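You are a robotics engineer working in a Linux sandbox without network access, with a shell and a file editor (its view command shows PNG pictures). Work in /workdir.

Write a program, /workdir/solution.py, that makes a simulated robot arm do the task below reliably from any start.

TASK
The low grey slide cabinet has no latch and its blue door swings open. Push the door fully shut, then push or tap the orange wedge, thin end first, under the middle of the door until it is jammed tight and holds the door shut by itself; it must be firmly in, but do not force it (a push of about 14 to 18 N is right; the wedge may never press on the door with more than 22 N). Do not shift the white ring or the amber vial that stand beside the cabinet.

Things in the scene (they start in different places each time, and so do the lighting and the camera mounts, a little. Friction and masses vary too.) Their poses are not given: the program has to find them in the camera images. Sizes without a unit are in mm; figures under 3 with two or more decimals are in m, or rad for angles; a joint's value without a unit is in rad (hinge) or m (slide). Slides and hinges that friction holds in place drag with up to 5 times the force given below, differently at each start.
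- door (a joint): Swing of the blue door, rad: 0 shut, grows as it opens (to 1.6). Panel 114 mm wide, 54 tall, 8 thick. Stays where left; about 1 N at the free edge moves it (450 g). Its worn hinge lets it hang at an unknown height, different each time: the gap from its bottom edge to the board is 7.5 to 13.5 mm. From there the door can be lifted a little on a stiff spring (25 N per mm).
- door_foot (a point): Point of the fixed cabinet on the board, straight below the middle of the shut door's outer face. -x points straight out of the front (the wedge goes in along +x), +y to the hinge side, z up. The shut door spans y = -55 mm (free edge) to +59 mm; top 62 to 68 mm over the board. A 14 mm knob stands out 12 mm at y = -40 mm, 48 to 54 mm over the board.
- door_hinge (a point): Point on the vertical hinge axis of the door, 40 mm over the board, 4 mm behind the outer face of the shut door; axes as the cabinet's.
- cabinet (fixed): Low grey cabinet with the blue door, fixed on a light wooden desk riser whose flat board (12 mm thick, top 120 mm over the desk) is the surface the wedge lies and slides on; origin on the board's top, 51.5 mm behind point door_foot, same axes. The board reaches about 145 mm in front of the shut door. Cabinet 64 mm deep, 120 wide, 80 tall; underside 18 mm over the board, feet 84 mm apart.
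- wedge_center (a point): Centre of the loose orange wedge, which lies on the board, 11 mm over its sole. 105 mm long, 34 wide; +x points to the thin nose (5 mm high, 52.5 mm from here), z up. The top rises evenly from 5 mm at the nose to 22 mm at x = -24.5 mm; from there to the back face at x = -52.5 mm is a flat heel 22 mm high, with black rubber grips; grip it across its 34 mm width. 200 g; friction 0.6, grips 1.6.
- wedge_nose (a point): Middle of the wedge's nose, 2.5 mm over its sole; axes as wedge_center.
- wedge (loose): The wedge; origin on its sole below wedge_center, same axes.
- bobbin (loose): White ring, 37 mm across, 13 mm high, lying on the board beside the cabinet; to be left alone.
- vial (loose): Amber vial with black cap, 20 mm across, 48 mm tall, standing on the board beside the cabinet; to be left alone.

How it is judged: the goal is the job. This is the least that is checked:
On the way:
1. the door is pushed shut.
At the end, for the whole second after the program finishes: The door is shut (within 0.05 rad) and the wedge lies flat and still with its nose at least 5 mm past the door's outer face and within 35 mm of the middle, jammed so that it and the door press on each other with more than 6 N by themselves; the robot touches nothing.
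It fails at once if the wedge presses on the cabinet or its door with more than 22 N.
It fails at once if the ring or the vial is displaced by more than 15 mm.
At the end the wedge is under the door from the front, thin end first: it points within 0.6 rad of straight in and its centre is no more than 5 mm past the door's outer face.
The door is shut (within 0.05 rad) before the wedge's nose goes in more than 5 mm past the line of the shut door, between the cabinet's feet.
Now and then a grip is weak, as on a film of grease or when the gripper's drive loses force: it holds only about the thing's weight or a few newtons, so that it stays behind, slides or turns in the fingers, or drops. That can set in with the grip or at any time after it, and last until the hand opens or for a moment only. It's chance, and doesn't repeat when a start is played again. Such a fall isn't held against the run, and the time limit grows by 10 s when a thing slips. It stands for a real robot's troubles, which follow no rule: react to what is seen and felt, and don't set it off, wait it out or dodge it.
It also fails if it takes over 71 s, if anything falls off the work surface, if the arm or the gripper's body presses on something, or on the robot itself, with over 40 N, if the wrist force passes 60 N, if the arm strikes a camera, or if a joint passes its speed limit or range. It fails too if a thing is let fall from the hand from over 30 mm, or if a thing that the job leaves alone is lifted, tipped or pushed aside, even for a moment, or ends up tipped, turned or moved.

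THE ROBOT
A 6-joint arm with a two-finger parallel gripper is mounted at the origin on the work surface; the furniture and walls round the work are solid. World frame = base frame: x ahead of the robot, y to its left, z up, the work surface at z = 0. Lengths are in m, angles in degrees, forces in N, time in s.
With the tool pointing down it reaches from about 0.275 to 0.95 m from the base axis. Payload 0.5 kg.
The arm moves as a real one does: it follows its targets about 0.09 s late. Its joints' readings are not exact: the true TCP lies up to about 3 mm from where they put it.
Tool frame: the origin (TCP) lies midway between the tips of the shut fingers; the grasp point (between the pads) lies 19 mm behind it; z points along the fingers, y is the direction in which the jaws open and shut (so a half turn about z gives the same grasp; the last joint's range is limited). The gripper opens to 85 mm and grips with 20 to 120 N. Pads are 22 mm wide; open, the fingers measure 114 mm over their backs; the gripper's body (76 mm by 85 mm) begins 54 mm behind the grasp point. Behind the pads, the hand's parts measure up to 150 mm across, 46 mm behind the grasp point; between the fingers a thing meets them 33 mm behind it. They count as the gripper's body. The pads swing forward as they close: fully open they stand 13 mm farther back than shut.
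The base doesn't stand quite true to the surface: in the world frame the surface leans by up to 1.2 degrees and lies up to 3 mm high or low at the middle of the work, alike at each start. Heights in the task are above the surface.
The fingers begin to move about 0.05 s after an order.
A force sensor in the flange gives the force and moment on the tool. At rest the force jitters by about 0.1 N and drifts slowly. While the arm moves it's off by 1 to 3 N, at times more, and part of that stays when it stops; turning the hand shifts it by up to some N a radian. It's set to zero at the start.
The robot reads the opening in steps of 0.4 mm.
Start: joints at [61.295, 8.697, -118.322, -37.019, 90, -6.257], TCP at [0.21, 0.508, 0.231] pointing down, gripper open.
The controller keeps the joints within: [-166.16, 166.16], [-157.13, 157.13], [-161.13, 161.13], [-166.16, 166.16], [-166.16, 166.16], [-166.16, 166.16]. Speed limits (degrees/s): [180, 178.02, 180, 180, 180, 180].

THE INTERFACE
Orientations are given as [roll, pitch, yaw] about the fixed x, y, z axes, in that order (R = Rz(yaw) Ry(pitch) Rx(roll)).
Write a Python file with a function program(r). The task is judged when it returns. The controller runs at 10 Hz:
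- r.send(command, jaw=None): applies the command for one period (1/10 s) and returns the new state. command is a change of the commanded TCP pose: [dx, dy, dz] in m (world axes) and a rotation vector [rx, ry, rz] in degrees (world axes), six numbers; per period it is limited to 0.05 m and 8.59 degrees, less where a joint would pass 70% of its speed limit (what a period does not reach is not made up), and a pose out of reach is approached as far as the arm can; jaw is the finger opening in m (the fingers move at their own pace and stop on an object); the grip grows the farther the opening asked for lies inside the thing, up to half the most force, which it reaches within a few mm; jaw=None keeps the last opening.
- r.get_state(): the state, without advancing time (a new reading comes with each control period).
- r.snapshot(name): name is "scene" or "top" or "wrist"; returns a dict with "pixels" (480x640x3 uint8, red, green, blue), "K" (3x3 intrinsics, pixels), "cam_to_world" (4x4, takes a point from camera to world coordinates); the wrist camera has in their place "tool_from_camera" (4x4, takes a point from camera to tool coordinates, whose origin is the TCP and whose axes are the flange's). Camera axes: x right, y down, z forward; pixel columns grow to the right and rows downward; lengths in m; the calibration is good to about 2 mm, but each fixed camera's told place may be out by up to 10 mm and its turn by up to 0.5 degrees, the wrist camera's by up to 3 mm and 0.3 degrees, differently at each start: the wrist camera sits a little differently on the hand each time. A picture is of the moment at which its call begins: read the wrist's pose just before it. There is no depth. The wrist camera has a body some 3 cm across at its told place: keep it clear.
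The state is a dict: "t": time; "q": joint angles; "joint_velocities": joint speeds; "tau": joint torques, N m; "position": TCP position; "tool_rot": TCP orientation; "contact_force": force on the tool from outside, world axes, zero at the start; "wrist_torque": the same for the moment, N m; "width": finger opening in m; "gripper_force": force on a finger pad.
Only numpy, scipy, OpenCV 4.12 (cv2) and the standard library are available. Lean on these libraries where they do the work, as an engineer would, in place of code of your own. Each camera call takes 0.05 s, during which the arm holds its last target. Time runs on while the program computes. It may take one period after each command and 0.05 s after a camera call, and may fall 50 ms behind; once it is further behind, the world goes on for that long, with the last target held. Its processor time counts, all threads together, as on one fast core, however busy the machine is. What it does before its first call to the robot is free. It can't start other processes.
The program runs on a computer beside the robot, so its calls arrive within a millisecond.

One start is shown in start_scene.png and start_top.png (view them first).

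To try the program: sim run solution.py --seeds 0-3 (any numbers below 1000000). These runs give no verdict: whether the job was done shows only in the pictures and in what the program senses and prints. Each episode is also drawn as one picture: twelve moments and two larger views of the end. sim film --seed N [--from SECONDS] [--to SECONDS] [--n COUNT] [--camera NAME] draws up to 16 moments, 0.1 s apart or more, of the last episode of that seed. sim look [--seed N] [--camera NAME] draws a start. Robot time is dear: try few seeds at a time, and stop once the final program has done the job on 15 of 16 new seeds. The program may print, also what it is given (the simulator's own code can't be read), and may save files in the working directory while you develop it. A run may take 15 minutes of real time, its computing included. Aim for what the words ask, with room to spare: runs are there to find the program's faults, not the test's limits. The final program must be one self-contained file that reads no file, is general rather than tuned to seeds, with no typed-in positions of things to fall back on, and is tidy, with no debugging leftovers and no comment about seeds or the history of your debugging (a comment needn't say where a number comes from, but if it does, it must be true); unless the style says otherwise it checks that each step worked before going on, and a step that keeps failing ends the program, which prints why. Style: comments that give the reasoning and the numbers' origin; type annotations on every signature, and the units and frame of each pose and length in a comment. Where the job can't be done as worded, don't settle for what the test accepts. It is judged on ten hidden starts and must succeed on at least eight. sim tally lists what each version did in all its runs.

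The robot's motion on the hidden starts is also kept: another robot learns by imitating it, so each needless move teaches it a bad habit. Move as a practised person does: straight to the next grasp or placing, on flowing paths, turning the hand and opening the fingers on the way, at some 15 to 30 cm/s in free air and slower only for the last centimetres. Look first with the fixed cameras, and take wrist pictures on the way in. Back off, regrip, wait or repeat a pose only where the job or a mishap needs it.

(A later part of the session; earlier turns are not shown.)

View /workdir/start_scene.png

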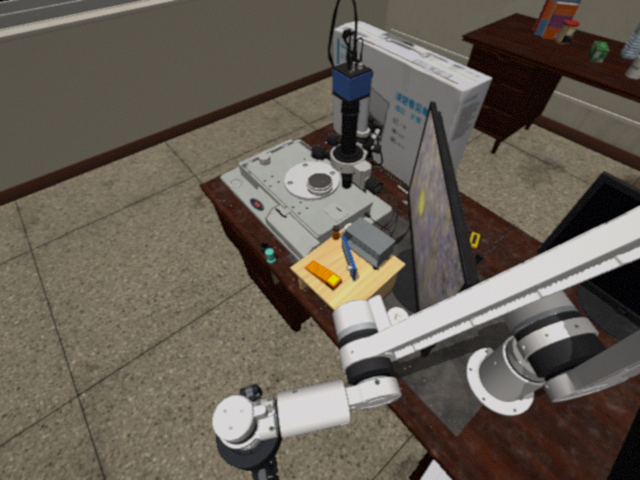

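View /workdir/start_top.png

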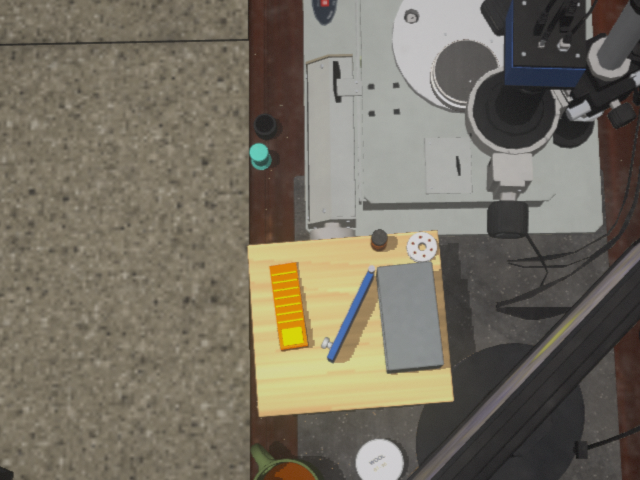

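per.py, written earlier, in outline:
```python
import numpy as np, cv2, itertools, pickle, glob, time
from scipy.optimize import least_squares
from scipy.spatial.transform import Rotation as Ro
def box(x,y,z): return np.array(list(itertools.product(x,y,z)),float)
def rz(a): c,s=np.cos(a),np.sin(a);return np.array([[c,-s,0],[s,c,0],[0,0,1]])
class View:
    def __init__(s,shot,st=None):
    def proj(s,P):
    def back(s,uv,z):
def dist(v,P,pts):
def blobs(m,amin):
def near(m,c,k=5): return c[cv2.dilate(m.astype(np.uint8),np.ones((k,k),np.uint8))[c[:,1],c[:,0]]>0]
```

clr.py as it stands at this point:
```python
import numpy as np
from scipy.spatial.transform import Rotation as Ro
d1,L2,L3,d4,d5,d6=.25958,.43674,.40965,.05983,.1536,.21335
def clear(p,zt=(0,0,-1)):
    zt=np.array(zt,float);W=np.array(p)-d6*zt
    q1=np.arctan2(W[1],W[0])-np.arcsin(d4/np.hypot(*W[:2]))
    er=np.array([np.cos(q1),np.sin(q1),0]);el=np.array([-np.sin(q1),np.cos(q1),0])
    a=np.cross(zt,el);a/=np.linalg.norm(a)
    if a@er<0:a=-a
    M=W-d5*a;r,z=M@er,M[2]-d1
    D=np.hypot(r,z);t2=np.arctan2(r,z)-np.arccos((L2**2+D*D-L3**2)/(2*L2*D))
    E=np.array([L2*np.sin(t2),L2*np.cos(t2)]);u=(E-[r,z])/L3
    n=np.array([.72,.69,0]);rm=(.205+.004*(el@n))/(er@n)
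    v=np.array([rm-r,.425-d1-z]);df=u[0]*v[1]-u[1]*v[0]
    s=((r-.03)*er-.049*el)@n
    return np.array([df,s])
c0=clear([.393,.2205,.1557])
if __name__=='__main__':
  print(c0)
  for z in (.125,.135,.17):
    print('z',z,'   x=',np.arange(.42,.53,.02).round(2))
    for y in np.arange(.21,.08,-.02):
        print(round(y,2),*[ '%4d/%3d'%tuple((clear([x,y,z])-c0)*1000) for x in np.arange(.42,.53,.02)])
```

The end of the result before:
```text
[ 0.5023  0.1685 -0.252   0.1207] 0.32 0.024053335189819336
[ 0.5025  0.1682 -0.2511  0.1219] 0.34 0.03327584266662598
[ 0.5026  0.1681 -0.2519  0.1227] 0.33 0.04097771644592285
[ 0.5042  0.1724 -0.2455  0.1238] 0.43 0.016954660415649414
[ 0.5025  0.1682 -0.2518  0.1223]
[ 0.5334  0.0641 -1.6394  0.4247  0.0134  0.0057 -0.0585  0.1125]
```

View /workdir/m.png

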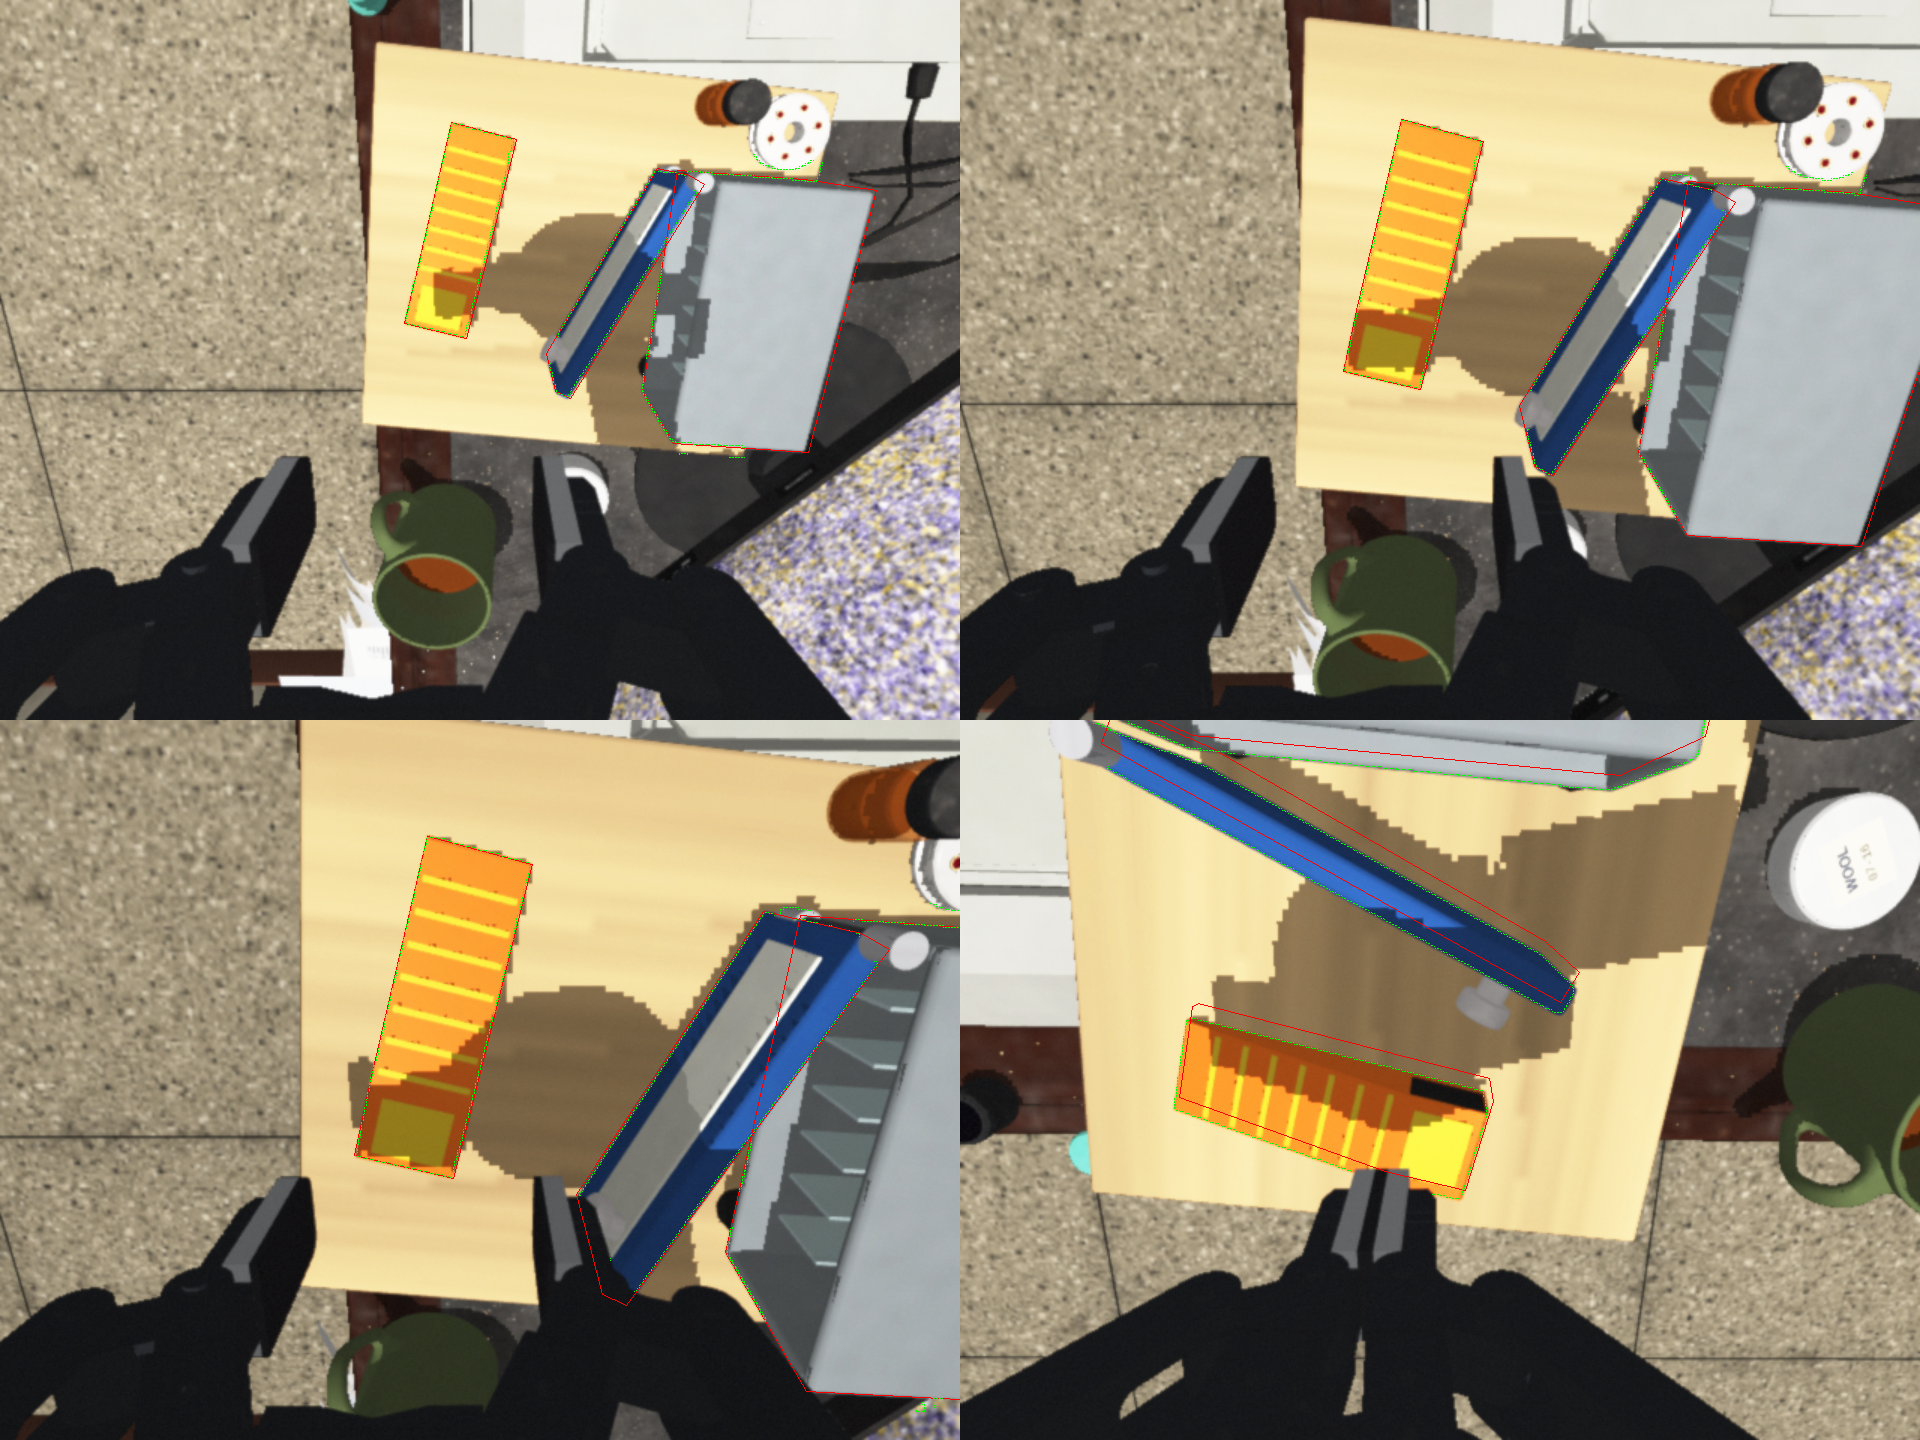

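```bash
cd /workdir; cat > t2.py <<'E'
from per import *
from clr import clear,c0
fs=sorted(glob.glob('d/start_*'),key=lambda f:int(f.split('_')[1]))
op=lambda m,k:cv2.morphologyEx(m.astype(np.uint8),cv2.MORPH_OPEN,np.ones((k,k),np.uint8))
W=lambda p:WEDGE@rz(p[2]).T+[p[0],p[1],BZ]
D=lambda p:(box((-.004,.004),(-.115,-.001),(.0105,.0645))@rz(-p[3]).T+[.004,.06,0])@rz(p[2]).T+[p[0],p[1],BZ]
C=lambda p:box((.0095,.0735),(-.06,.06),(.018,.08))@rz(p[2]).T+[p[0],p[1],BZ]
for i,f in enumerate(fs):
    v=View(pickle.load(open(f,'rb'))['top'])
    cs=blobs(op(v.orange,3),1500);c=[c for c in cs if len(near(v.wood,c))>.5*len(c)][0]
    m=v.back(c,.13).mean(0)
    w=least_squares(lambda q:dist(v,W(q),c)+.5,[m[0],m[1],0],loss='cauchy',x_scale=[.01,.01,.1]).x
    d=[c for c in blobs(v.blue,200) if len(near(v.wood,c,9))>.4*len(c)][0];d=onhull(d);P=v.back(d,.18);h=P[P[:,0].argmax()]
    p0=[h[0]-.056,h[1]+.004,-1.57,.4]
    g=op(v.grey,5);b=np.argwhere(g>cv2.erode(g,np.ones((3,3),np.uint8)))[:,::-1];b=near(op(v.wood,3),b,7);b=b[abs(dist(v,C(p0),b))<15]
    f=least_squares(lambda q:np.r_[dist(v,D(q),d)+1,dist(v,C(q),b)+.5],p0,loss='cauchy',x_scale=[.01,.01,.1,.1]);p=f.x
    G=np.r_[w[:2],.125]+rz(w[2])@[-.0385,0,0];F=np.r_[p[:2],.125]
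    loc=rz(p[2]).T@(G-F);cen=rz(p[2]).T@(np.r_[w[:2],.125]-F)
    print(i,'grasp',G[:2].round(3),round(np.degrees(w[2])),'foot',p[:2].round(3),round(np.degrees(p[2]),1),'door',round(p[3],2),'loc',(cen[:2]*1000).round(),'clr grasp',((clear(G)-c0)*1000).round(),'in50',((clear(F+rz(p[2])@[-.05,0,0])-c0)*1000).round(),'in75',((clear(F+rz(p[2])@[-.075,0,0])-c0)*1000).round())
E
python3 t2.py
```

```text
0 grasp [0.476 0.181] -15 foot [0.486 0.075] -94.1 door 0.42 loc [-98.  21.] clr grasp [25. 31.] in50 [6. 2.] in75 [19. 20.]
1 grasp [0.423 0.211] 0 foot [0.45  0.109] -85.5 door 0.37 loc [-100.   20.] clr grasp [ 7. 14.] in50 [-6. -7.] in75 [6. 9.]
2 grasp [0.46  0.173] -5 foot [0.469 0.077] -97.4 door 0.46 loc [-96.  17.] clr grasp [11. 13.] in50 [-3. -7.] in75 [12. 12.]
3 grasp [0.441 0.154] 12 foot [0.437 0.06 ] -91.1 door 0.45 loc [-102.   40.] clr grasp [-11. -13.] in50 [-38. -45.] in75 [-24. -28.]
4 grasp [0.462 0.197] -10 foot [0.45  0.094] -88.3 door 0.53 loc [-95.  53.] clr grasp [24. 32.] in50 [-12. -15.] in75 [1. 2.]
5 grasp [0.448 0.171] 7 foot [0.469 0.058] -92.3 door 0.32 loc [-118.   12.] clr grasp [2. 3.] in50 [-15. -22.] in75 [-2. -5.]
6 grasp [0.476 0.18 ] -10 foot [0.478 0.072] -92.0 door 0.32 loc [-103.   33.] clr grasp [24. 30.] in50 [-2. -7.] in75 [11. 10.]
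7 grasp [0.469 0.184] -1 foot [0.476 0.066] -96.3 door 0.42 loc [-119.   18.] clr grasp [21. 27.] in50 [-4. -9.] in75 [10.  9.]
8 grasp [0.442 0.209] -5 foot [0.462 0.094] -87.6 door 0.43 loc [-111.   24.] clr grasp [18. 26.] in50 [-4. -7.] in75 [8. 9.]
9 grasp [0.469 0.181] 9 foot [0.492 0.08 ] -84.1 door 0.46 loc [-105.   26.] clr grasp [20. 25.] in50 [7. 3.] in75 [17. 18.]
10 grasp [0.453 0.19 ] -12 foot [0.433 0.085] -97.6 door 0.41 loc [-103.   44.] clr grasp [14. 19.] in50 [-23. -27.] in75 [-7. -8.]
11 grasp [0.475 0.184] 4 foot [0.488 0.068] -91.4 door 0.47 loc [-119.   23.] clr grasp [26. 32.] in50 [ 2. -3.] in75 [15. 14.]
12 grasp [0.444 0.197] 6 foot [0.456 0.102] -96.4 door 0.52 loc [-102.   15.] clr grasp [13. 19.] in50 [ 1. -0.] in75 [15. 19.]
13 grasp [0.504 0.201] 3 foot [0.487 0.105] -96.1 door 0.3 loc [-103.   44.] clr grasp [50. 64.] in50 [22. 24.] in75 [36. 43.]
14 grasp [0.479 0.179] 13 foot [0.477 0.085] -83.9 door 0.45 loc [-98.  50.] clr grasp [25. 31.] in50 [-1. -4.] in75 [10. 10.]
15 grasp [0.482 0.209] 4 foot [0.48  0.094] -95.7 door 0.32 loc [-122.   29.] clr grasp [41. 54.] in50 [12. 11.] in75 [25. 30.]
16 grasp [0.454 0.173] -6 foot [0.464 0.064] -89.1 door 0.31 loc [-104.   30.] clr grasp [7. 9.] in50 [-18. -24.] in75 [-5. -8.]
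17 grasp [0.447 0.171] -2 foot [0.466 0.071] -90.7 door 0.44 loc [-98.  19.] clr grasp [1. 2.] in50 [-12. -17.] in75 [ 1. -0.]
18 grasp [0.48 0.23] -14 foot [0.468 0.112] -94.2 door 0.38 loc [-112.   41.] clr grasp [49. 68.] in50 [12. 14.] in75 [26. 32.]
19 grasp [0.425 0.189] 10 foot [0.457 0.104] -88.5 door 0.31 loc [-91.   8.] clr grasp [-4. -1.] in50 [-2. -3.] in75 [11. 14.]
20 grasp [0.451 0.169] -3 foot [0.448 0.068] -90.5 door 0.28 loc [-99.  41.] clr grasp [3. 4.] in50 [-26. -32.] in75 [-12. -16.]
21 grasp [0.465 0.195] 6 foot [0.452 0.1  ] -86.8 door 0.3 loc [-97.  56.] clr grasp [24. 32.] in50 [ -8. -10.] in75 [4. 6.]
22 grasp [0.437 0.185] -6 foot [0.45 0.07] -86.1 door 0.28 loc [-109.   33.] clr grasp [2. 5.] in50 [-26. -32.] in75 [-14. -17.]
23 grasp [0.484 0.189] -2 foot [0.484 0.084] -96.7 door 0.45 loc [-108.   26.] clr grasp [33. 41.] in50 [10.  8.] in75 [24. 27.]
```

```bash
cd /workdir; cat > solution.py <<'E'
"""Shut the slide cabinet's door and jam it with the wedge.

1. The top camera finds cabinet, door and wedge; wrist pictures on the way refine them.
2. The shut fingers push the door along its arc until they feel the stop.
3. The wedge is gripped by its heel, turned, and set down facing the middle of the door.
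4. The fingertips push it home from behind. Lying free, it stays flat on the board, and
   the wrist sensor reads the push itself.

Units: m, rad, N, s. Poses are in the world (base) frame unless a comment says otherwise.
A "place" is [x, y, z, yaw] of a thing's frame on the board. A hand "pose" is the TCP's
[x, y, z, roll, pitch, yaw], roll counted from pointing straight down: positive pitch leans
the hand towards its heading (yaw), negative roll leans it to the left of that.
"""
from dataclasses import dataclass
from itertools import product
from typing import Any, Callable, Iterator, Optional, Sequence

import cv2
import numpy as np
from scipy.interpolate import BPoly
from scipy.optimize import least_squares
from scipy.spatial.transform import Rotation

cv2.setNumThreads(1)
Array = np.ndarray

# Sizes from the task sheet, m.
BOARD_Z = 0.120                     # board's top over the desk
WEDGE_HALF = 0.0525                 # wedge's centre to its nose or back face
WEDGE_WIDTH = 0.034
HEEL_X = -0.0385                    # middle of the flat heel, wedge frame
WEDGE = np.array([(x, y, z) for y in (-WEDGE_WIDTH / 2, WEDGE_WIDTH / 2) for x, z in
                  [(-WEDGE_HALF, 0), (WEDGE_HALF, 0), (WEDGE_HALF, 0.005),
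                   (-0.0245, 0.022), (-WEDGE_HALF, 0.022)]])     # corners, wedge frame
DOOR_GAP = 0.0105                   # middle of the 7.5 to 13.5 mm gap under the door
# The wedge rises 17 mm in 77 from a 5 mm nose, so it meets the door's bottom edge with its
# nose between 11.3 and 38.5 mm past the door's face.
FIRST_BITE, LAST_BITE = 0.0113, 0.0385
# Cabinet frame: origin at door_foot, +x into the cabinet, +y to the hinge side. The hinge's
# y and the body's front (9.5 mm behind the door's face) were measured in wrist pictures.
HINGE = np.array([0.004, 0.060, 0.0])
BODY = np.array(list(product((0.0095, 0.0735), (-0.060, 0.060), (0.018, 0.080))))
PANEL = np.array(list(product((-0.004, 0.004), (-0.115, -0.001), (0.0, 0.054))))  # from hinge

# The cell's keep-out zone. The forearm and the wrist motor pass close to the desk's monitor.
# From its triangulated edges and a slow touch with the arm: at working height they meet it
# when the wrist centre's distance along the screen's normal falls to MONITOR_LIMIT.
MONITOR_NORMAL = np.array([0.72, 0.69, 0.0])
MONITOR_LIMIT = 0.438
MONITOR_MARGIN = 0.012
WRIST_BACK = 0.213                  # TCP to wrist centre, fitted to the joint readings

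PERIOD = 0.1                        # s per command
FAST, NEAR = 0.28, 0.18             # top speeds in free air and among the things, m/s
ACCELERATION = 0.5                  # m/s^2
TURN_RATE = np.radians(75)          # rad/s, under the controller's 86 deg/s
TURN_ACCELERATION = np.radians(250)  # rad/s^2
ATTEMPTS = 4                        # tries at a step before the program gives up

JAW_OPEN = 0.052                    # 9 mm of room on each side of the heel
JAW_GRIP = 0.026                    # far enough inside the heel for the full grip
JAW_PUSH = 0.012                    # two fingertips on the back face keep the wedge square
GRIP_Z = 0.004                      # TCP over the board: the pads cover most of the heel
HOVER_Z = 0.050                     # TCP over the board, clear of the 22 mm heel
LIFT = 0.016                        # control points of the carry, which peaks at 10 mm

POKE_RADIUS = 0.068                 # from the hinge; the knob begins at 93 mm
POKE_Z = 0.042                      # TCP over the board: on the panel, above the wedge
POKE_TIP = 0.007                    # TCP to the leaning fingertip's edge that meets the door
POKE_LEAN = np.radians([-30, 8])    # roll, pitch: keeps the arm off the monitor
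DOOR_STOP_FORCE = 13.0              # hinge drag is at most 5 N * 114 / 68 = 8.4 N
DOOR_SHUT = 0.03                    # rad, inside the task's 0.05

PUSH_LEAN = np.radians(-25)         # pitch: leaning back keeps the arm off the monitor
PUSH_Z = 0.010                      # TCP over the board: tip corners at 5 and 15 mm
PUSH_TIP = 0.010                    # TCP to the tips' leading edge: 11 mm * cos(25 deg)
JAM_FORCE = 16.5                    # the task asks for 14 to 18 N
SLIDE_FORCE = 1.2                   # the wedge sliding freely: 0.6 * 200 g


class Failure(Exception):
    """A step that could not be completed; the message says why."""


# ---------------------------------------------------------------- geometry

def wrap(angle: float) -> float:
    """The same angle within +-pi."""
    return (angle + np.pi) % (2 * np.pi) - np.pi


def turn(yaw: float) -> Array:
    """Rotation matrix about z."""
    c, s = np.cos(yaw), np.sin(yaw)
    return np.array([[c, -s, 0.0], [s, c, 0.0], [0.0, 0.0, 1.0]])


def to_world(place: Array, points: Any) -> Array:
    """Points given in the frame of a place, in the world frame."""
    return np.asarray(points) @ turn(place[3]).T + place[:3]


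def to_local(place: Array, points: Array) -> Array:
    """World points in the frame of a place."""
    return (points - place[:3]) @ turn(place[3])


def hand_at(place: Array, point: Any, roll: float = 0.0, pitch: float = 0.0,
            yaw: float = 0.0) -> Array:
    """Hand pose from a TCP point and a heading that are given in the frame of a place."""
    return np.r_[to_world(place, point), roll, pitch, wrap(place[3] + yaw)]


def raised(pose: Array, height: float) -> Array:
    """The same hand pose, higher up."""
    return pose + [0.0, 0.0, height, 0.0, 0.0, 0.0]


def orientation(pose: Array) -> Rotation:
    """The tool's rotation in a hand pose."""
    return Rotation.from_euler("xyz", pose[3:] + [np.pi, 0.0, 0.0])


def monitor_room(pose: Array) -> float:
    """Room between the arm and the monitor in a hand pose, m."""
    wrist = pose[:3] - orientation(pose).apply([0.0, 0.0, WRIST_BACK])
    return float(MONITOR_NORMAL @ wrist - MONITOR_LIMIT)


def door_corners(foot: Array, swing: float, gap: float) -> Array:
    """World corners of the door panel, for the cabinet's place, a swing and a gap."""
    return to_world(foot, PANEL @ turn(-swing).T + HINGE + [0.0, 0.0, gap])


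# ---------------------------------------------------------------- vision

def opened(mask: Array, size: int) -> Array:
    """A mask without its parts thinner than size pixels."""
    return cv2.morphologyEx(mask.astype(np.uint8), cv2.MORPH_OPEN, np.ones((size, size), np.uint8))


def outlines(mask: Array, least_area: float) -> list[Array]:
    """Outline pixels (column, row) of each blob of a mask, largest blob first."""
    found, _ = cv2.findContours(mask, cv2.RETR_EXTERNAL, cv2.CHAIN_APPROX_NONE)
    return sorted((c[:, 0] for c in found if cv2.contourArea(c) > least_area),
                  key=cv2.contourArea, reverse=True)


def beside(mask: Array, pixels: Array) -> Array:
    """Those of the pixels that lie within three pixels of a mask."""
    return pixels[cv2.dilate(mask, np.ones((7, 7), np.uint8))[pixels[:, 1], pixels[:, 0]] > 0]


def thinned(pixels: Array) -> Array:
    """At most 150 of the pixels, so that a fit takes well under a control period."""
    return pixels[::len(pixels) // 150 + 1]


def outside(corners: Array, pixels: Array) -> Array:
    """How far each pixel lies outside the convex hull of the corners, pixels."""
    hull = corners[cv2.convexHull(corners.astype(np.float32), returnPoints=False)[:, 0]]
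    edges = np.roll(hull, -1, axis=0) - hull
    normals = edges[:, ::-1] * [1.0, -1.0] / np.linalg.norm(edges, axis=1, keepdims=True)
    return (pixels @ normals.T - (normals * hull).sum(axis=1)).max(axis=1)


class View:
    """One picture, its camera pose and its colour masks."""

    def __init__(self, shot: dict, world_from_camera: Array) -> None:
        self.intrinsics = np.asarray(shot["K"])
        self.rotation, self.origin = world_from_camera[:3, :3], world_from_camera[:3, 3]
        # Hue and saturation hold up in shadow. Measured saturations (of 255): wedge over
        # 175, board 70 to 125, door over 110, cabinet under 40.
        self.hue, sat, val = cv2.split(cv2.cvtColor(shot["pixels"], cv2.COLOR_RGB2HSV))
        warm = (self.hue >= 6) & (self.hue <= 36) & (val > 45)
        vivid = (sat > 85) | (cv2.multiply(sat, val, scale=1 / 255) > 60)   # unlike the floor
        self.orange = opened(warm & (sat > 155), 3)
        self.wood = opened(warm & (self.hue >= 11) & (sat <= 155) & vivid, 3)
        self.blue = opened((self.hue > 98) & (self.hue < 122) & (sat > 85) & (val > 35), 2)
        self.grey = opened((sat < 60) & (val > 50), 5)

    def project(self, points: Array) -> Array:
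        """World points to pixels."""
        rays = (points - self.origin) @ self.rotation @ self.intrinsics.T
        return rays[:, :2] / rays[:, 2:]

    def on_level(self, pixels: Array, z: float) -> Array:
        """Pixels to world points at height z."""
        rays = np.c_[pixels, np.ones(len(pixels))] @ np.linalg.inv(self.intrinsics).T
        rays = rays @ self.rotation.T
        return self.origin + rays * (z - self.origin[2]) / rays[:, 2:]

    def bar(self, pixels: Array, z: float) -> tuple[Array, float, float]:
        """Smallest rectangle round the pixels at height z: its place, length and width."""
        (x, y), (a, b), degrees = cv2.minAreaRect(self.on_level(pixels, z)[:, :2].astype("f4"))
        yaw = np.radians(degrees if a > b else degrees + 90)
        return np.array([x, y, z, yaw]), max(a, b), min(a, b)

    def misfit(self, corners: Array, pixels: Array) -> Array:
        """Outline pixels' distances from a convex solid's silhouette, pixels."""
        return outside(self.project(corners), pixels) + 0.5   # they lie half a pixel inside

    def wedge_outline(self) -> Optional[Array]:
        """Outline of the largest orange blob on the board; the vial is far smaller."""
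        return next((c for c in outlines(self.orange, 1000)
                     if len(beside(self.wood, c)) > 0.25 * len(c)), None)

    def cabinet_edges(self) -> Array:
        """Pixels where something grey ends against the board."""
        rim = self.grey - cv2.erode(self.grey, np.ones((3, 3), np.uint8))
        return beside(self.wood, np.argwhere(rim)[:, ::-1])


def fit(misfit: Callable[[Array], Array], guess: Array, spread: Array, what: str) -> Array:
    """Robust fit of silhouettes; spread is how far each parameter may be from its guess."""
    def residuals(x: Array) -> Array:
        return np.r_[misfit(x), (x - guess) / spread]

    # A wide loss first, to pull in from afar; then a narrow one, to drop stray pixels.
    x = guess
    for pixels in (4.0, 1.0):
        x = least_squares(residuals, x, loss="soft_l1" if pixels > 1 else "cauchy",
                          f_scale=pixels, x_scale=spread, ftol=1e-3, max_nfev=12).x
    if np.median(np.abs(misfit(x))) > 2.0:
        raise Failure(f"the picture does not match the shape of the {what}")
    return x


def find_wedge(view: View, expected: Optional[Array] = None) -> Array:
    """The wedge's place. Without an expected one, the yellow patch tells heel from nose."""
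    outline = view.wedge_outline()
    if outline is None:
        raise Failure("the wedge is not in view")
    z = BOARD_Z if expected is None else expected[2]
    guess, _, _ = view.bar(outline, z + 0.012)
    if expected is None:
        ends = view.project(to_world(guess, list(product((HEEL_X, -HEEL_X), [0.0], [0.0]))))
        heel, nose = (cv2.getRectSubPix(view.hue, (9, 9), tuple(end)).mean() for end in ends)
        reverse = nose > heel
    else:
        reverse = abs(wrap(guess[3] - expected[3])) > np.pi / 2
    guess[2:] = z, wrap(guess[3] + np.pi * reverse)
    # Only where it borders on the board is the outline the wedge's own, not a finger's.
    edge = thinned(beside(view.wood, outline))
    # Its apparent size gives the height, but only from the wrist camera's short range.
    spread = np.array([0.05, 0.05, 0.0002 if expected is None else 0.002, 0.5])
    return fit(lambda place: view.misfit(to_world(place, WEDGE), edge), guess, spread, "wedge")


@dataclass
class Cabinet:
    """What is known of the cabinet."""
    foot: Array     # place of door_foot
    swing: float    # door's opening, rad


def guess_cabinet(view: View, wedge: Array) -> Cabinet:
    """Rough cabinet: the door is the blue bar nearest the wedge, the body hangs on an end."""
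    bars = [view.bar(c, BOARD_Z + 0.06) for c in outlines(view.blue, 200)]
    doors = [place for place, length, width in bars if 0.09 < length < 0.15 and width < 0.04]
    if not doors:
        raise Failure("the door is not in view")
    door = min(doors, key=lambda place: np.linalg.norm(place[:2] - wedge[:2]))
    edges = view.cabinet_edges()
    guesses = []
    for to_hinge, swing in product((door[3], door[3] + np.pi), np.arange(0.0, 1.65, 0.04)):
        hinge = to_world(np.r_[door[:2], BOARD_Z, to_hinge], [0.059, 0.0, 0.0])
        yaw = wrap(to_hinge - np.pi / 2 + swing)
        guesses.append(Cabinet(np.r_[hinge - turn(yaw) @ HINGE, yaw], swing))
    return max(guesses, key=lambda guess: np.sum(
        np.abs(view.misfit(to_world(guess.foot, BODY), edges)) < 3.0))


def find_cabinet(view: View, expected: Cabinet, z_spread: float = 0.002) -> Cabinet:
    """Fit body and door together, starting from where they are expected."""
    panel = door_corners(expected.foot, expected.swing, DOOR_GAP)
    reach = 0.025 * view.intrinsics[0, 0] / np.linalg.norm(expected.foot[:3] - view.origin)
    blobs = [c for c in outlines(view.blue, 100) if view.misfit(panel, c).min() < reach / 2]
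    edges = view.cabinet_edges()
    edges = thinned(edges[np.abs(view.misfit(to_world(expected.foot, BODY), edges)) < reach])
    if not blobs or len(edges) < 20:
        raise Failure("the cabinet is not in view")
    # The door's label, knob and the fingers cut into the blue; only its convex rim counts.
    blue = np.vstack(blobs)
    rim = thinned(beside(view.wood | view.grey, blue[outside(blue, blue) > -1.5]))

    def misfit(x: Array) -> Array:
        return np.r_[view.misfit(door_corners(x[:4], x[4], x[5]), rim),
                     view.misfit(to_world(x[:4], BODY), edges)]

    x = fit(misfit, np.r_[expected.foot, expected.swing, DOOR_GAP],
            np.array([0.02, 0.02, z_spread, 0.1, 0.3, 0.001]), "cabinet")
    return Cabinet(x[:4], x[4])


# ---------------------------------------------------------------- motion

class Arm:
    """The robot, with its commanded hand pose and velocity kept so that moves join smoothly."""

    def __init__(self, robot: Any) -> None:
        self.robot = robot
        self.state = robot.get_state()
        roll, pitch, yaw = np.radians(self.state["tool_rot"])
        self.pose = np.r_[self.state["position"], wrap(roll - np.pi), pitch, yaw]
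        self.velocity = np.zeros(6)                     # change of the pose per period
        self.jaw: Optional[float] = None
        self.forces = [self.state["contact_force"]]     # one per period, world axes

    def step(self, change: Any = 0.0) -> None:
        """Change the commanded pose, in one period."""
        pose = self.pose + change
        rotation = (orientation(pose) * orientation(self.pose).inv()).as_rotvec(degrees=True)
        self.velocity, self.pose = pose - self.pose, pose
        self.state = self.robot.send([*self.velocity[:3], *rotation], self.jaw)
        self.forces.append(self.state["contact_force"])

    def glide(self, route: Sequence[Array], speed: float,
              arrival: Any = 0.0) -> Iterator[float]:
        """Move on a Bezier curve whose control poses are the route, the last being the goal.

        It leaves at the present velocity, arrives at the given one (per period) and is as
        quick as the limits allow. It yields the share done after each period, so that the
        caller can look, watch the force, or leave it for a better route.
        """
        degree = len(route) + 2
        speed = max(speed, 1.2 * np.linalg.norm(self.velocity[:3]) / PERIOD)
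        limits = [speed * PERIOD, TURN_RATE * PERIOD,
                  ACCELERATION * PERIOD ** 2, TURN_ACCELERATION * PERIOD ** 2]
        for steps in range(3, 80):
            control = np.array([self.pose, self.pose + self.velocity * steps / degree,
                                *route[:-1], route[-1] - arrival * steps / degree, route[-1]])
            changes = np.diff(BPoly(control[:, None], [0, steps])(np.arange(steps + 1)), axis=0)
            jumps = np.diff(changes, axis=0)
            peaks = [np.linalg.norm(part, axis=1).max() for rate in (changes, jumps)
                     for part in (rate[:, :3], rate[:, 3:])]
            if np.all(np.less_equal(peaks, limits)):
                break
        for done, change in enumerate(changes, 1):
            self.step(change)
            yield done / steps

    def move(self, route: Sequence[Array], speed: float, arrival: Any = 0.0,
             share: float = 1.0) -> None:
        """Glide for the given share of the way's time."""
        for done in self.glide(route, speed, arrival):
            if done >= share:
                return

    def bumped(self) -> bool:
        """True on a force jump; turning the hand shifts the reading too, but slowly."""
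        return bool(np.linalg.norm(self.forces[-1] - self.forces[-3:][0]) > 6.0)

    def resistance(self, direction: Array, samples: int = 1) -> float:
        """Recent force reading against a world direction, sensor offset included."""
        return float(-np.median(np.array(self.forces[-samples:]) @ direction))

    def set_jaw(self, opening: float) -> None:
        """Work the fingers with the arm still, until they stop."""
        self.jaw = opening
        self.step()
        for _ in range(8):
            before = self.state["width"]
            self.step()
            if abs(self.state["width"] - before) < 0.001 or abs(before - opening) < 0.008:
                return

    def look(self, camera: str = "wrist") -> View:
        """Take a picture."""
        state = self.robot.get_state()
        shot = self.robot.snapshot(camera)
        if camera != "wrist":
            return View(shot, np.asarray(shot["cam_to_world"]))
        tool = np.eye(4)
        tool[:3, :3] = Rotation.from_euler("xyz", state["tool_rot"], degrees=True).as_matrix()
        tool[:3, 3] = state["position"]
        return View(shot, tool @ shot["tool_from_camera"])


# ---------------------------------------------------------------- the job

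class Job:
    """The steps of the task and the latest estimates of the things."""

    def __init__(self, robot: Any) -> None:
        self.arm = Arm(robot)
        view = self.arm.look("top")
        self.wedge = find_wedge(view)
        self.cabinet = find_cabinet(view, guess_cabinet(view, self.wedge), z_spread=0.0002)

    def observe(self) -> None:
        """Update wedge and cabinet from one wrist picture."""
        view = self.arm.look()
        self.wedge = find_wedge(view, self.wedge)
        self.cabinet = find_cabinet(view, self.cabinet)

    def nose(self) -> tuple[float, float, float]:
        """The wedge's nose in the cabinet frame: depth past the door's face, offset, skew."""
        foot = self.cabinet.foot
        depth, offset, _ = to_local(foot, to_world(self.wedge, [WEDGE_HALF, 0.0, 0.0]))
        return depth, offset, wrap(self.wedge[3] - foot[3])

    # ---- the door

    def poke_pose(self, swing: float, standoff: float = 0.0) -> Array:
        """Hand pose with the fingertip a standoff before the door at a given swing.

        The hand heads along the door, as it must for the wedge next.
        """
        point = turn(-swing) @ [-HINGE[0] - POKE_TIP - standoff, -POKE_RADIUS, POKE_Z] + HINGE
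        return hand_at(self.cabinet.foot, point, *POKE_LEAN, yaw=np.pi / 2)

    def push_door(self) -> None:
        """Come in before the door and swing it until the fingers feel its stop."""
        arm, swing = self.arm, max(self.cabinet.swing, 0.1)
        arm.jaw = 0.0
        start = self.poke_pose(swing, 0.012)
        inward = self.poke_pose(swing) - start
        arm.move([start], FAST, arrival=inward * 0.5)                  # arrives at 6 cm/s
        ahead = turn(self.cabinet.foot[3])[:, 0]
        zero = arm.resistance(ahead, 3)
        # The last 6 mm cover the camera's error, and are felt for at 12 mm/s.
        creep = np.r_[ahead * 0.0012, 0.0, 0.0, 0.0]
        for _ in arm.glide([self.poke_pose(swing / 2), self.poke_pose(0.0, 0.006)], 0.07, creep):
            if arm.resistance(ahead) - zero > 2 * DOOR_STOP_FORCE:
                return
        for _ in range(16):
            if arm.resistance(ahead) - zero > DOOR_STOP_FORCE:
                return
            arm.step(creep)

    def shut_door(self) -> None:
        """Push the door shut; ends on the way to the wedge, having seen that it is."""
        arm = self.arm
        arm.jaw = 0.0
        # Come in high and from the front, where the wrist camera sees door and wedge at once.
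        start = self.poke_pose(self.cabinet.swing, 0.012)
        arm.move([raised(self.poke_pose(0.0, 0.16), 0.14), start], FAST, share=0.66)
        self.observe()
        for _ in range(ATTEMPTS):
            self.push_door()
            self.cabinet.swing = 0.0
            arm.velocity[:] = 0.0
            grip, _ = self.plan_carry()
            for done in arm.glide([raised(grip, HOVER_Z + 0.03), raised(grip, HOVER_Z), grip], NEAR):
                if done > 0.25:
                    arm.jaw = JAW_OPEN
                if done >= 0.55:
                    break
            self.observe()
            if self.cabinet.swing < DOOR_SHUT:
                return
        raise Failure(f"the door stays open by {self.cabinet.swing:.2f} rad")

    # ---- bringing the wedge

    def plan_carry(self) -> tuple[Array, Array]:
        """Hand poses to grip the wedge and to set it down, both clear of the monitor.

        Leaning the hand towards the nose gains room at the grip and costs it after the turn,
        where setting down farther from the door wins it back. 55 mm short of the door the
        wedge's centre of mass is still 27 mm inside the board's edge.
        """
        best, best_room = None, -np.inf
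        for lean in np.radians(range(0, 15, 2)):
            grip = hand_at(self.wedge, [HEEL_X, 0.0, GRIP_Z], pitch=lean)
            for short in np.arange(0.015, 0.056, 0.005):
                down = hand_at(self.cabinet.foot, [HEEL_X - WEDGE_HALF - short, 0, 0], pitch=lean)
                down[2] = grip[2]
                room = min(monitor_room(grip), monitor_room(down))
                if room >= MONITOR_MARGIN:
                    return grip, down
                if room > best_room:
                    best, best_room = (grip, down), room
        if best_room < 0.0:
            raise Failure("the arm cannot reach the wedge without touching the monitor")
        return best

    def grip_wedge(self, grip: Array) -> bool:
        """Come down round the heel and close; True if the heel is firmly between the pads."""
        arm = self.arm
        arm.jaw = JAW_OPEN
        for _ in arm.glide([raised(grip, 0.03), grip], 0.12):
            if arm.bumped():
                return False
        arm.set_jaw(JAW_GRIP)
        return self.holding()

    def holding(self) -> bool:
        """True if the fingers are pressing on something as wide as the wedge."""
        state = self.arm.state
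        return abs(state["width"] - WEDGE_WIDTH) < 0.004 and state["gripper_force"] > 10.0

    def wedge_in_hand(self) -> Array:
        """The wedge's filled outline in a wrist picture; constant while the grip holds."""
        view = self.arm.look()
        outline, mask = view.wedge_outline(), np.zeros_like(view.orange)
        return mask if outline is None else cv2.fillConvexPoly(mask, cv2.convexHull(outline), 1)

    def carry_wedge(self, down: Array) -> bool:
        """Swing the wedge round just over the board; False as soon as it slips or bumps."""
        arm = self.arm
        gripped = self.wedge_in_hand()
        checks = [0.3, 0.7]
        for done in arm.glide([raised(arm.pose, LIFT), raised(down, LIFT), down], NEAR):
            if arm.bumped() or not self.holding():
                return done > 0.9
            if checks and done >= checks[0]:
                checks.pop(0)
                if np.sum(self.wedge_in_hand() != gripped) > 0.06 * gripped.sum():
                    return False
        return True

    def put_down(self, z: float) -> None:
        """After a slip: lower what is left in the hand until it rests, at most to TCP height z."""
        arm = self.arm
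        arm.step(arm.velocity / 2)
        arm.step()
        up = np.array([0.0, 0.0, 1.0])
        zero = arm.resistance(-up, 2)
        while arm.pose[2] > z and arm.resistance(-up) - zero < 3.0 and arm.state["width"] > 0.03:
            arm.step(np.r_[-0.0015 * up, 0.0, 0.0, 0.0])

    def lined_up(self) -> bool:
        """True if a straight push takes the wedge under the middle of the door."""
        depth, offset, skew = self.nose()
        return -0.065 < depth < FIRST_BITE and abs(offset) < 0.010 and abs(skew) < 0.10

    def line_up_wedge(self) -> None:
        """Bring the wedge before the door, nose first; ends with the fingers open."""
        arm = self.arm
        for _ in range(ATTEMPTS):
            grip, down = self.plan_carry()
            carried = False
            if self.grip_wedge(grip):
                carried = self.carry_wedge(down)
                if not carried:
                    print("The wedge slipped or bumped; setting it down to look again.")
                    self.put_down(grip[2])
                self.wedge[3] = arm.pose[5]
            arm.set_jaw(JAW_OPEN)
            if carried:
                self.wedge = find_wedge(arm.look(), self.wedge)
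                if self.lined_up():
                    return
            hover = arm.pose.copy()
            hover[2] = self.wedge[2] + HOVER_Z
            arm.move([hover], NEAR)
            self.wedge = find_wedge(arm.look(), self.wedge)
            if self.lined_up():
                return
        raise Failure("the wedge could not be lined up before the door")

    # ---- jamming it

    def push_pose(self, advance: float) -> Array:
        """Hand pose with the fingertips an advance past where the wedge's back face is now."""
        back = to_world(self.wedge, [-WEDGE_HALF, 0.0, 0.0])
        return hand_at(np.r_[back, self.cabinet.foot[3]], [advance - PUSH_TIP, 0.0, PUSH_Z],
                       pitch=PUSH_LEAN)

    def push_home(self) -> float:
        """Push the wedge in from behind until the force is right; returns that force."""
        arm = self.arm
        ahead = turn(self.cabinet.foot[3])[:, 0]
        forward = np.r_[ahead, 0.0, 0.0, 0.0]
        depth = self.nose()[0]
        last = self.push_pose(LAST_BITE + 0.012 - depth)
        # Briskly while the door cannot bite yet. The wedge then slides freely, which gives
        # the sensor's offset in just this posture and direction of motion.
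        search = 0.0008
        for _ in arm.glide([self.push_pose(FIRST_BITE - 0.005 - depth)], 0.06, forward * search):
            if arm.bumped():
                raise Failure("the wedge met something before it was under the door")
        zero = arm.resistance(ahead, 5) - SLIDE_FORCE
        # The force then rises by up to 7 N per mm and the arm lags by a period, so each
        # step closes only a part of what is missing.
        while (last - arm.pose) @ forward > 0.0:
            force = arm.resistance(ahead) - zero
            if force > JAM_FORCE - 0.5 and arm.resistance(ahead, 2) - zero > JAM_FORCE - 0.5:
                return force
            step = search if force < 3.0 else np.clip((JAM_FORCE - force) * 4e-5, 5e-5, search)
            arm.step(forward * step)
        raise Failure("the wedge went all the way in without jamming")

    def jam_wedge(self) -> None:
        """Get behind the wedge, push it home, draw back and check the result."""
        arm = self.arm
        behind = self.push_pose(-0.012)
        level = behind.copy()
        level[2] = max(behind[2], arm.pose[2])
        for done in arm.glide([level, behind], NEAR):
            if done > 0.7:                  # by now the fingers are past the back face
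                arm.jaw = JAW_PUSH
        self.observe()
        force = self.push_home()
        arm.velocity[:] = 0.0
        back = arm.pose - np.r_[turn(self.cabinet.foot[3])[:, 0] * 0.02, 0.0, 0.0, 0.0]
        arm.move([back, raised(back, 0.03)], NEAR)
        self.observe()
        depth, offset, skew = self.nose()
        print(f"Pushed with {force:.1f} N: nose {depth * 1e3:.0f} mm in, {offset * 1e3:.0f} mm "
              f"off the middle, skew {skew:.2f} rad, door at {self.cabinet.swing:.3f} rad.")
        if depth < 0.007 or abs(offset) > 0.025 or self.cabinet.swing > DOOR_SHUT:
            raise Failure("the wedge is not holding the door as it should")


def program(r: Any) -> None:
    """Do the task with robot r; a step that keeps failing ends it, with the reason printed."""
    try:
        job = Job(r)
        job.shut_door()
        job.line_up_wedge()
        job.jam_wedge()
    except Failure as reason:
        print(f"Stopped: {reason}.")
E
cat > t3.py <<'E'
import pickle,glob,time,numpy as np,solution as S
fs=sorted(glob.glob('d/start_*'),key=lambda f:int(f.split('_')[1]))
class Fake:
    def __init__(s,D): s.D=D;s.st=dict(D['s']);s.log=[]
    def get_state(s): return s.st
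    def snapshot(s,n): return s.D[n]
    def send(s,c,j): s.log.append(c);return s.st
for i,f in enumerate(fs):
    D=pickle.load(open(f,'rb'));t=time.process_time();j=S.Job(Fake(D));t=time.process_time()-t
    try: g,d=j.plan_carry();pl=(np.degrees(g[4]).round(),S.to_local(j.cabinet.foot,d[:3])[0].round(3),round(S.monitor_room(g),3),round(S.monitor_room(d),3))
    except S.Failure as e: pl=[e]
    print(i,round(t,3),j.wedge.round(3),j.cabinet.foot.round(3),round(j.cabinet.swing,2),*pl,round(S.monitor_room(j.poke_pose(0)),3))
import cv2
out=[]
for i in (0,3,12,13,18,19):
    D=pickle.load(open(fs[i],'rb'));F=Fake(D);j=S.Job(F);a=j.arm
    a.move([S.raised(j.poke_pose(0.0, 0.16), 0.14), j.poke_pose(j.cabinet.swing,.012)], S.FAST, share=0.66)
    print(len(F.log),a.pose.round(3),a.velocity.round(4))
    W=pickle.load(open('d/ex1.pkl','rb'))[1][4]['wrist'];T=np.eye(4);T[:3,:3]=S.orientation(a.pose).as_matrix();T[:3,3]=a.pose[:3]-a.velocity[:3]
    v=S.View(W,T@W['tool_from_camera']);im=W['pixels']//3
    for P in (S.to_world(j.wedge,S.WEDGE),S.door_corners(j.cabinet.foot,j.cabinet.swing,.01),S.to_world(j.cabinet.foot,S.BODY)):
        cv2.polylines(im,[cv2.convexHull(v.project(P).astype(np.int32))],True,(0,255,0))
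    out.append(im)
cv2.imwrite('m.png',np.vstack([np.hstack(out[:3]),np.hstack(out[3:])]))
E
OMP_NUM_THREADS=1 python3 t3.py
```

View /workdir/m.png

```text
0 0.141 [ 0.514  0.172  0.12  -0.256] [ 0.486  0.075  0.12  -1.651] 0.4 0.0 -0.106 0.03 0.043 0.06
1 0.125 [ 0.462  0.21   0.12  -0.002] [ 0.45   0.109  0.12  -1.495] 0.35 0.0 -0.106 0.012 0.028 0.046
2 0.138 [ 0.499  0.17   0.12  -0.081] [ 0.469  0.077  0.12  -1.702] 0.44 0.0 -0.106 0.013 0.035 0.052
3 0.134 [0.479 0.162 0.12  0.206] [ 0.437  0.061  0.12  -1.602] 0.42 6.0 -0.146 0.005 0.006 0.011
4 0.119 [ 0.5    0.191  0.12  -0.176] [ 0.45   0.094  0.12  -1.547] 0.51 0.0 -0.106 0.031 0.022 0.04
5 0.149 [0.486 0.175 0.12  0.115] [ 0.474  0.057  0.116 -1.618] 0.31 4.0 -0.111 0.014 0.013 0.037
6 0.133 [ 0.514  0.173  0.12  -0.174] [ 0.478  0.072  0.12  -1.607] 0.3 0.0 -0.106 0.029 0.031 0.049
7 0.128 [ 0.507  0.183  0.12  -0.018] [ 0.481  0.065  0.12  -1.686] 0.4 0.0 -0.106 0.026 0.035 0.052
8 0.128 [ 0.481  0.206  0.12  -0.086] [ 0.461  0.093  0.12  -1.523] 0.42 0.0 -0.106 0.025 0.027 0.046
9 0.126 [0.507 0.187 0.12  0.164] [ 0.492  0.08   0.12  -1.469] 0.45 0.0 -0.106 0.025 0.036 0.055
10 0.14 [ 0.49   0.181  0.12  -0.214] [ 0.433  0.085  0.12  -1.708] 0.39 0.0 -0.106 0.019 0.016 0.033
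11 0.121 [0.514 0.187 0.12  0.065] [ 0.488  0.068  0.12  -1.597] 0.45 0.0 -0.106 0.031 0.035 0.053
12 0.122 [0.482 0.201 0.12  0.108] [ 0.454  0.102  0.12  -1.683] 0.51 0.0 -0.106 0.018 0.04 0.057
13 0.121 [0.542 0.203 0.12  0.061] [ 0.488  0.105  0.12  -1.679] 0.27 0.0 -0.106 0.063 0.066 0.083
14 0.13 [0.517 0.188 0.12  0.233] [ 0.477  0.085  0.12  -1.469] 0.43 0.0 -0.106 0.031 0.029 0.047
15 0.133 [0.52  0.212 0.12  0.074] [ 0.48   0.094  0.12  -1.67 ] 0.29 0.0 -0.106 0.053 0.053 0.07
16 0.132 [ 0.492  0.168  0.12  -0.112] [ 0.463  0.064  0.12  -1.561] 0.3 2.0 -0.116 0.013 0.014 0.03
17 0.132 [ 0.486  0.169  0.12  -0.042] [ 0.465  0.071  0.12  -1.584] 0.41 6.0 -0.121 0.017 0.015 0.038
18 0.103 [ 0.517  0.221  0.12  -0.247] [ 0.468  0.112  0.12  -1.65 ] 0.4 0.0 -0.106 0.067 0.055 0.073
19 0.137 [0.462 0.196 0.12  0.176] [ 0.457  0.104  0.12  -1.547] 0.29 6.0 -0.106 0.017 0.019 0.052
20 0.09 [ 0.489  0.167  0.12  -0.055] [ 0.448  0.067  0.12  -1.587] 0.27 4.0 -0.131 0.013 0.013 0.023
21 0.157 [0.503 0.199 0.12  0.111] [ 0.453  0.1    0.12  -1.522] 0.28 0.0 -0.106 0.031 0.026 0.044
22 0.141 [ 0.475  0.181  0.12  -0.1  ] [ 0.45  0.07  0.12 -1.51] 0.27 4.0 -0.136 0.014 0.013 0.021
23 0.141 [ 0.523  0.188  0.12  -0.027] [ 0.484  0.084  0.12  -1.691] 0.43 0.0 -0.106 0.041 0.05 0.067
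20 [ 0.468  0.188  0.206 -0.476  0.127  0.035] [ 0.0087 -0.0155 -0.0065 -0.0156  0.0041 -0.0376]
19 [ 0.419  0.181  0.209 -0.471  0.126  0.091] [ 0.008  -0.0169 -0.0066 -0.0171  0.0045 -0.0394]
19 [ 0.443  0.219  0.209 -0.471  0.126  0.018] [ 0.0087 -0.0154 -0.0066 -0.0171  0.0045 -0.0421]
20 [ 0.468  0.211  0.207 -0.476  0.127  0.009] [ 0.0083 -0.0151 -0.0064 -0.0156  0.0041 -0.0384]
19 [ 0.449  0.226  0.209 -0.471  0.126  0.047] [ 0.0089 -0.0153 -0.0066 -0.0171  0.0045 -0.041 ]
18 [ 0.426  0.221  0.211 -0.465  0.124  0.152] [ 0.0092 -0.0169 -0.0066 -0.0187  0.0049 -0.0412]
```

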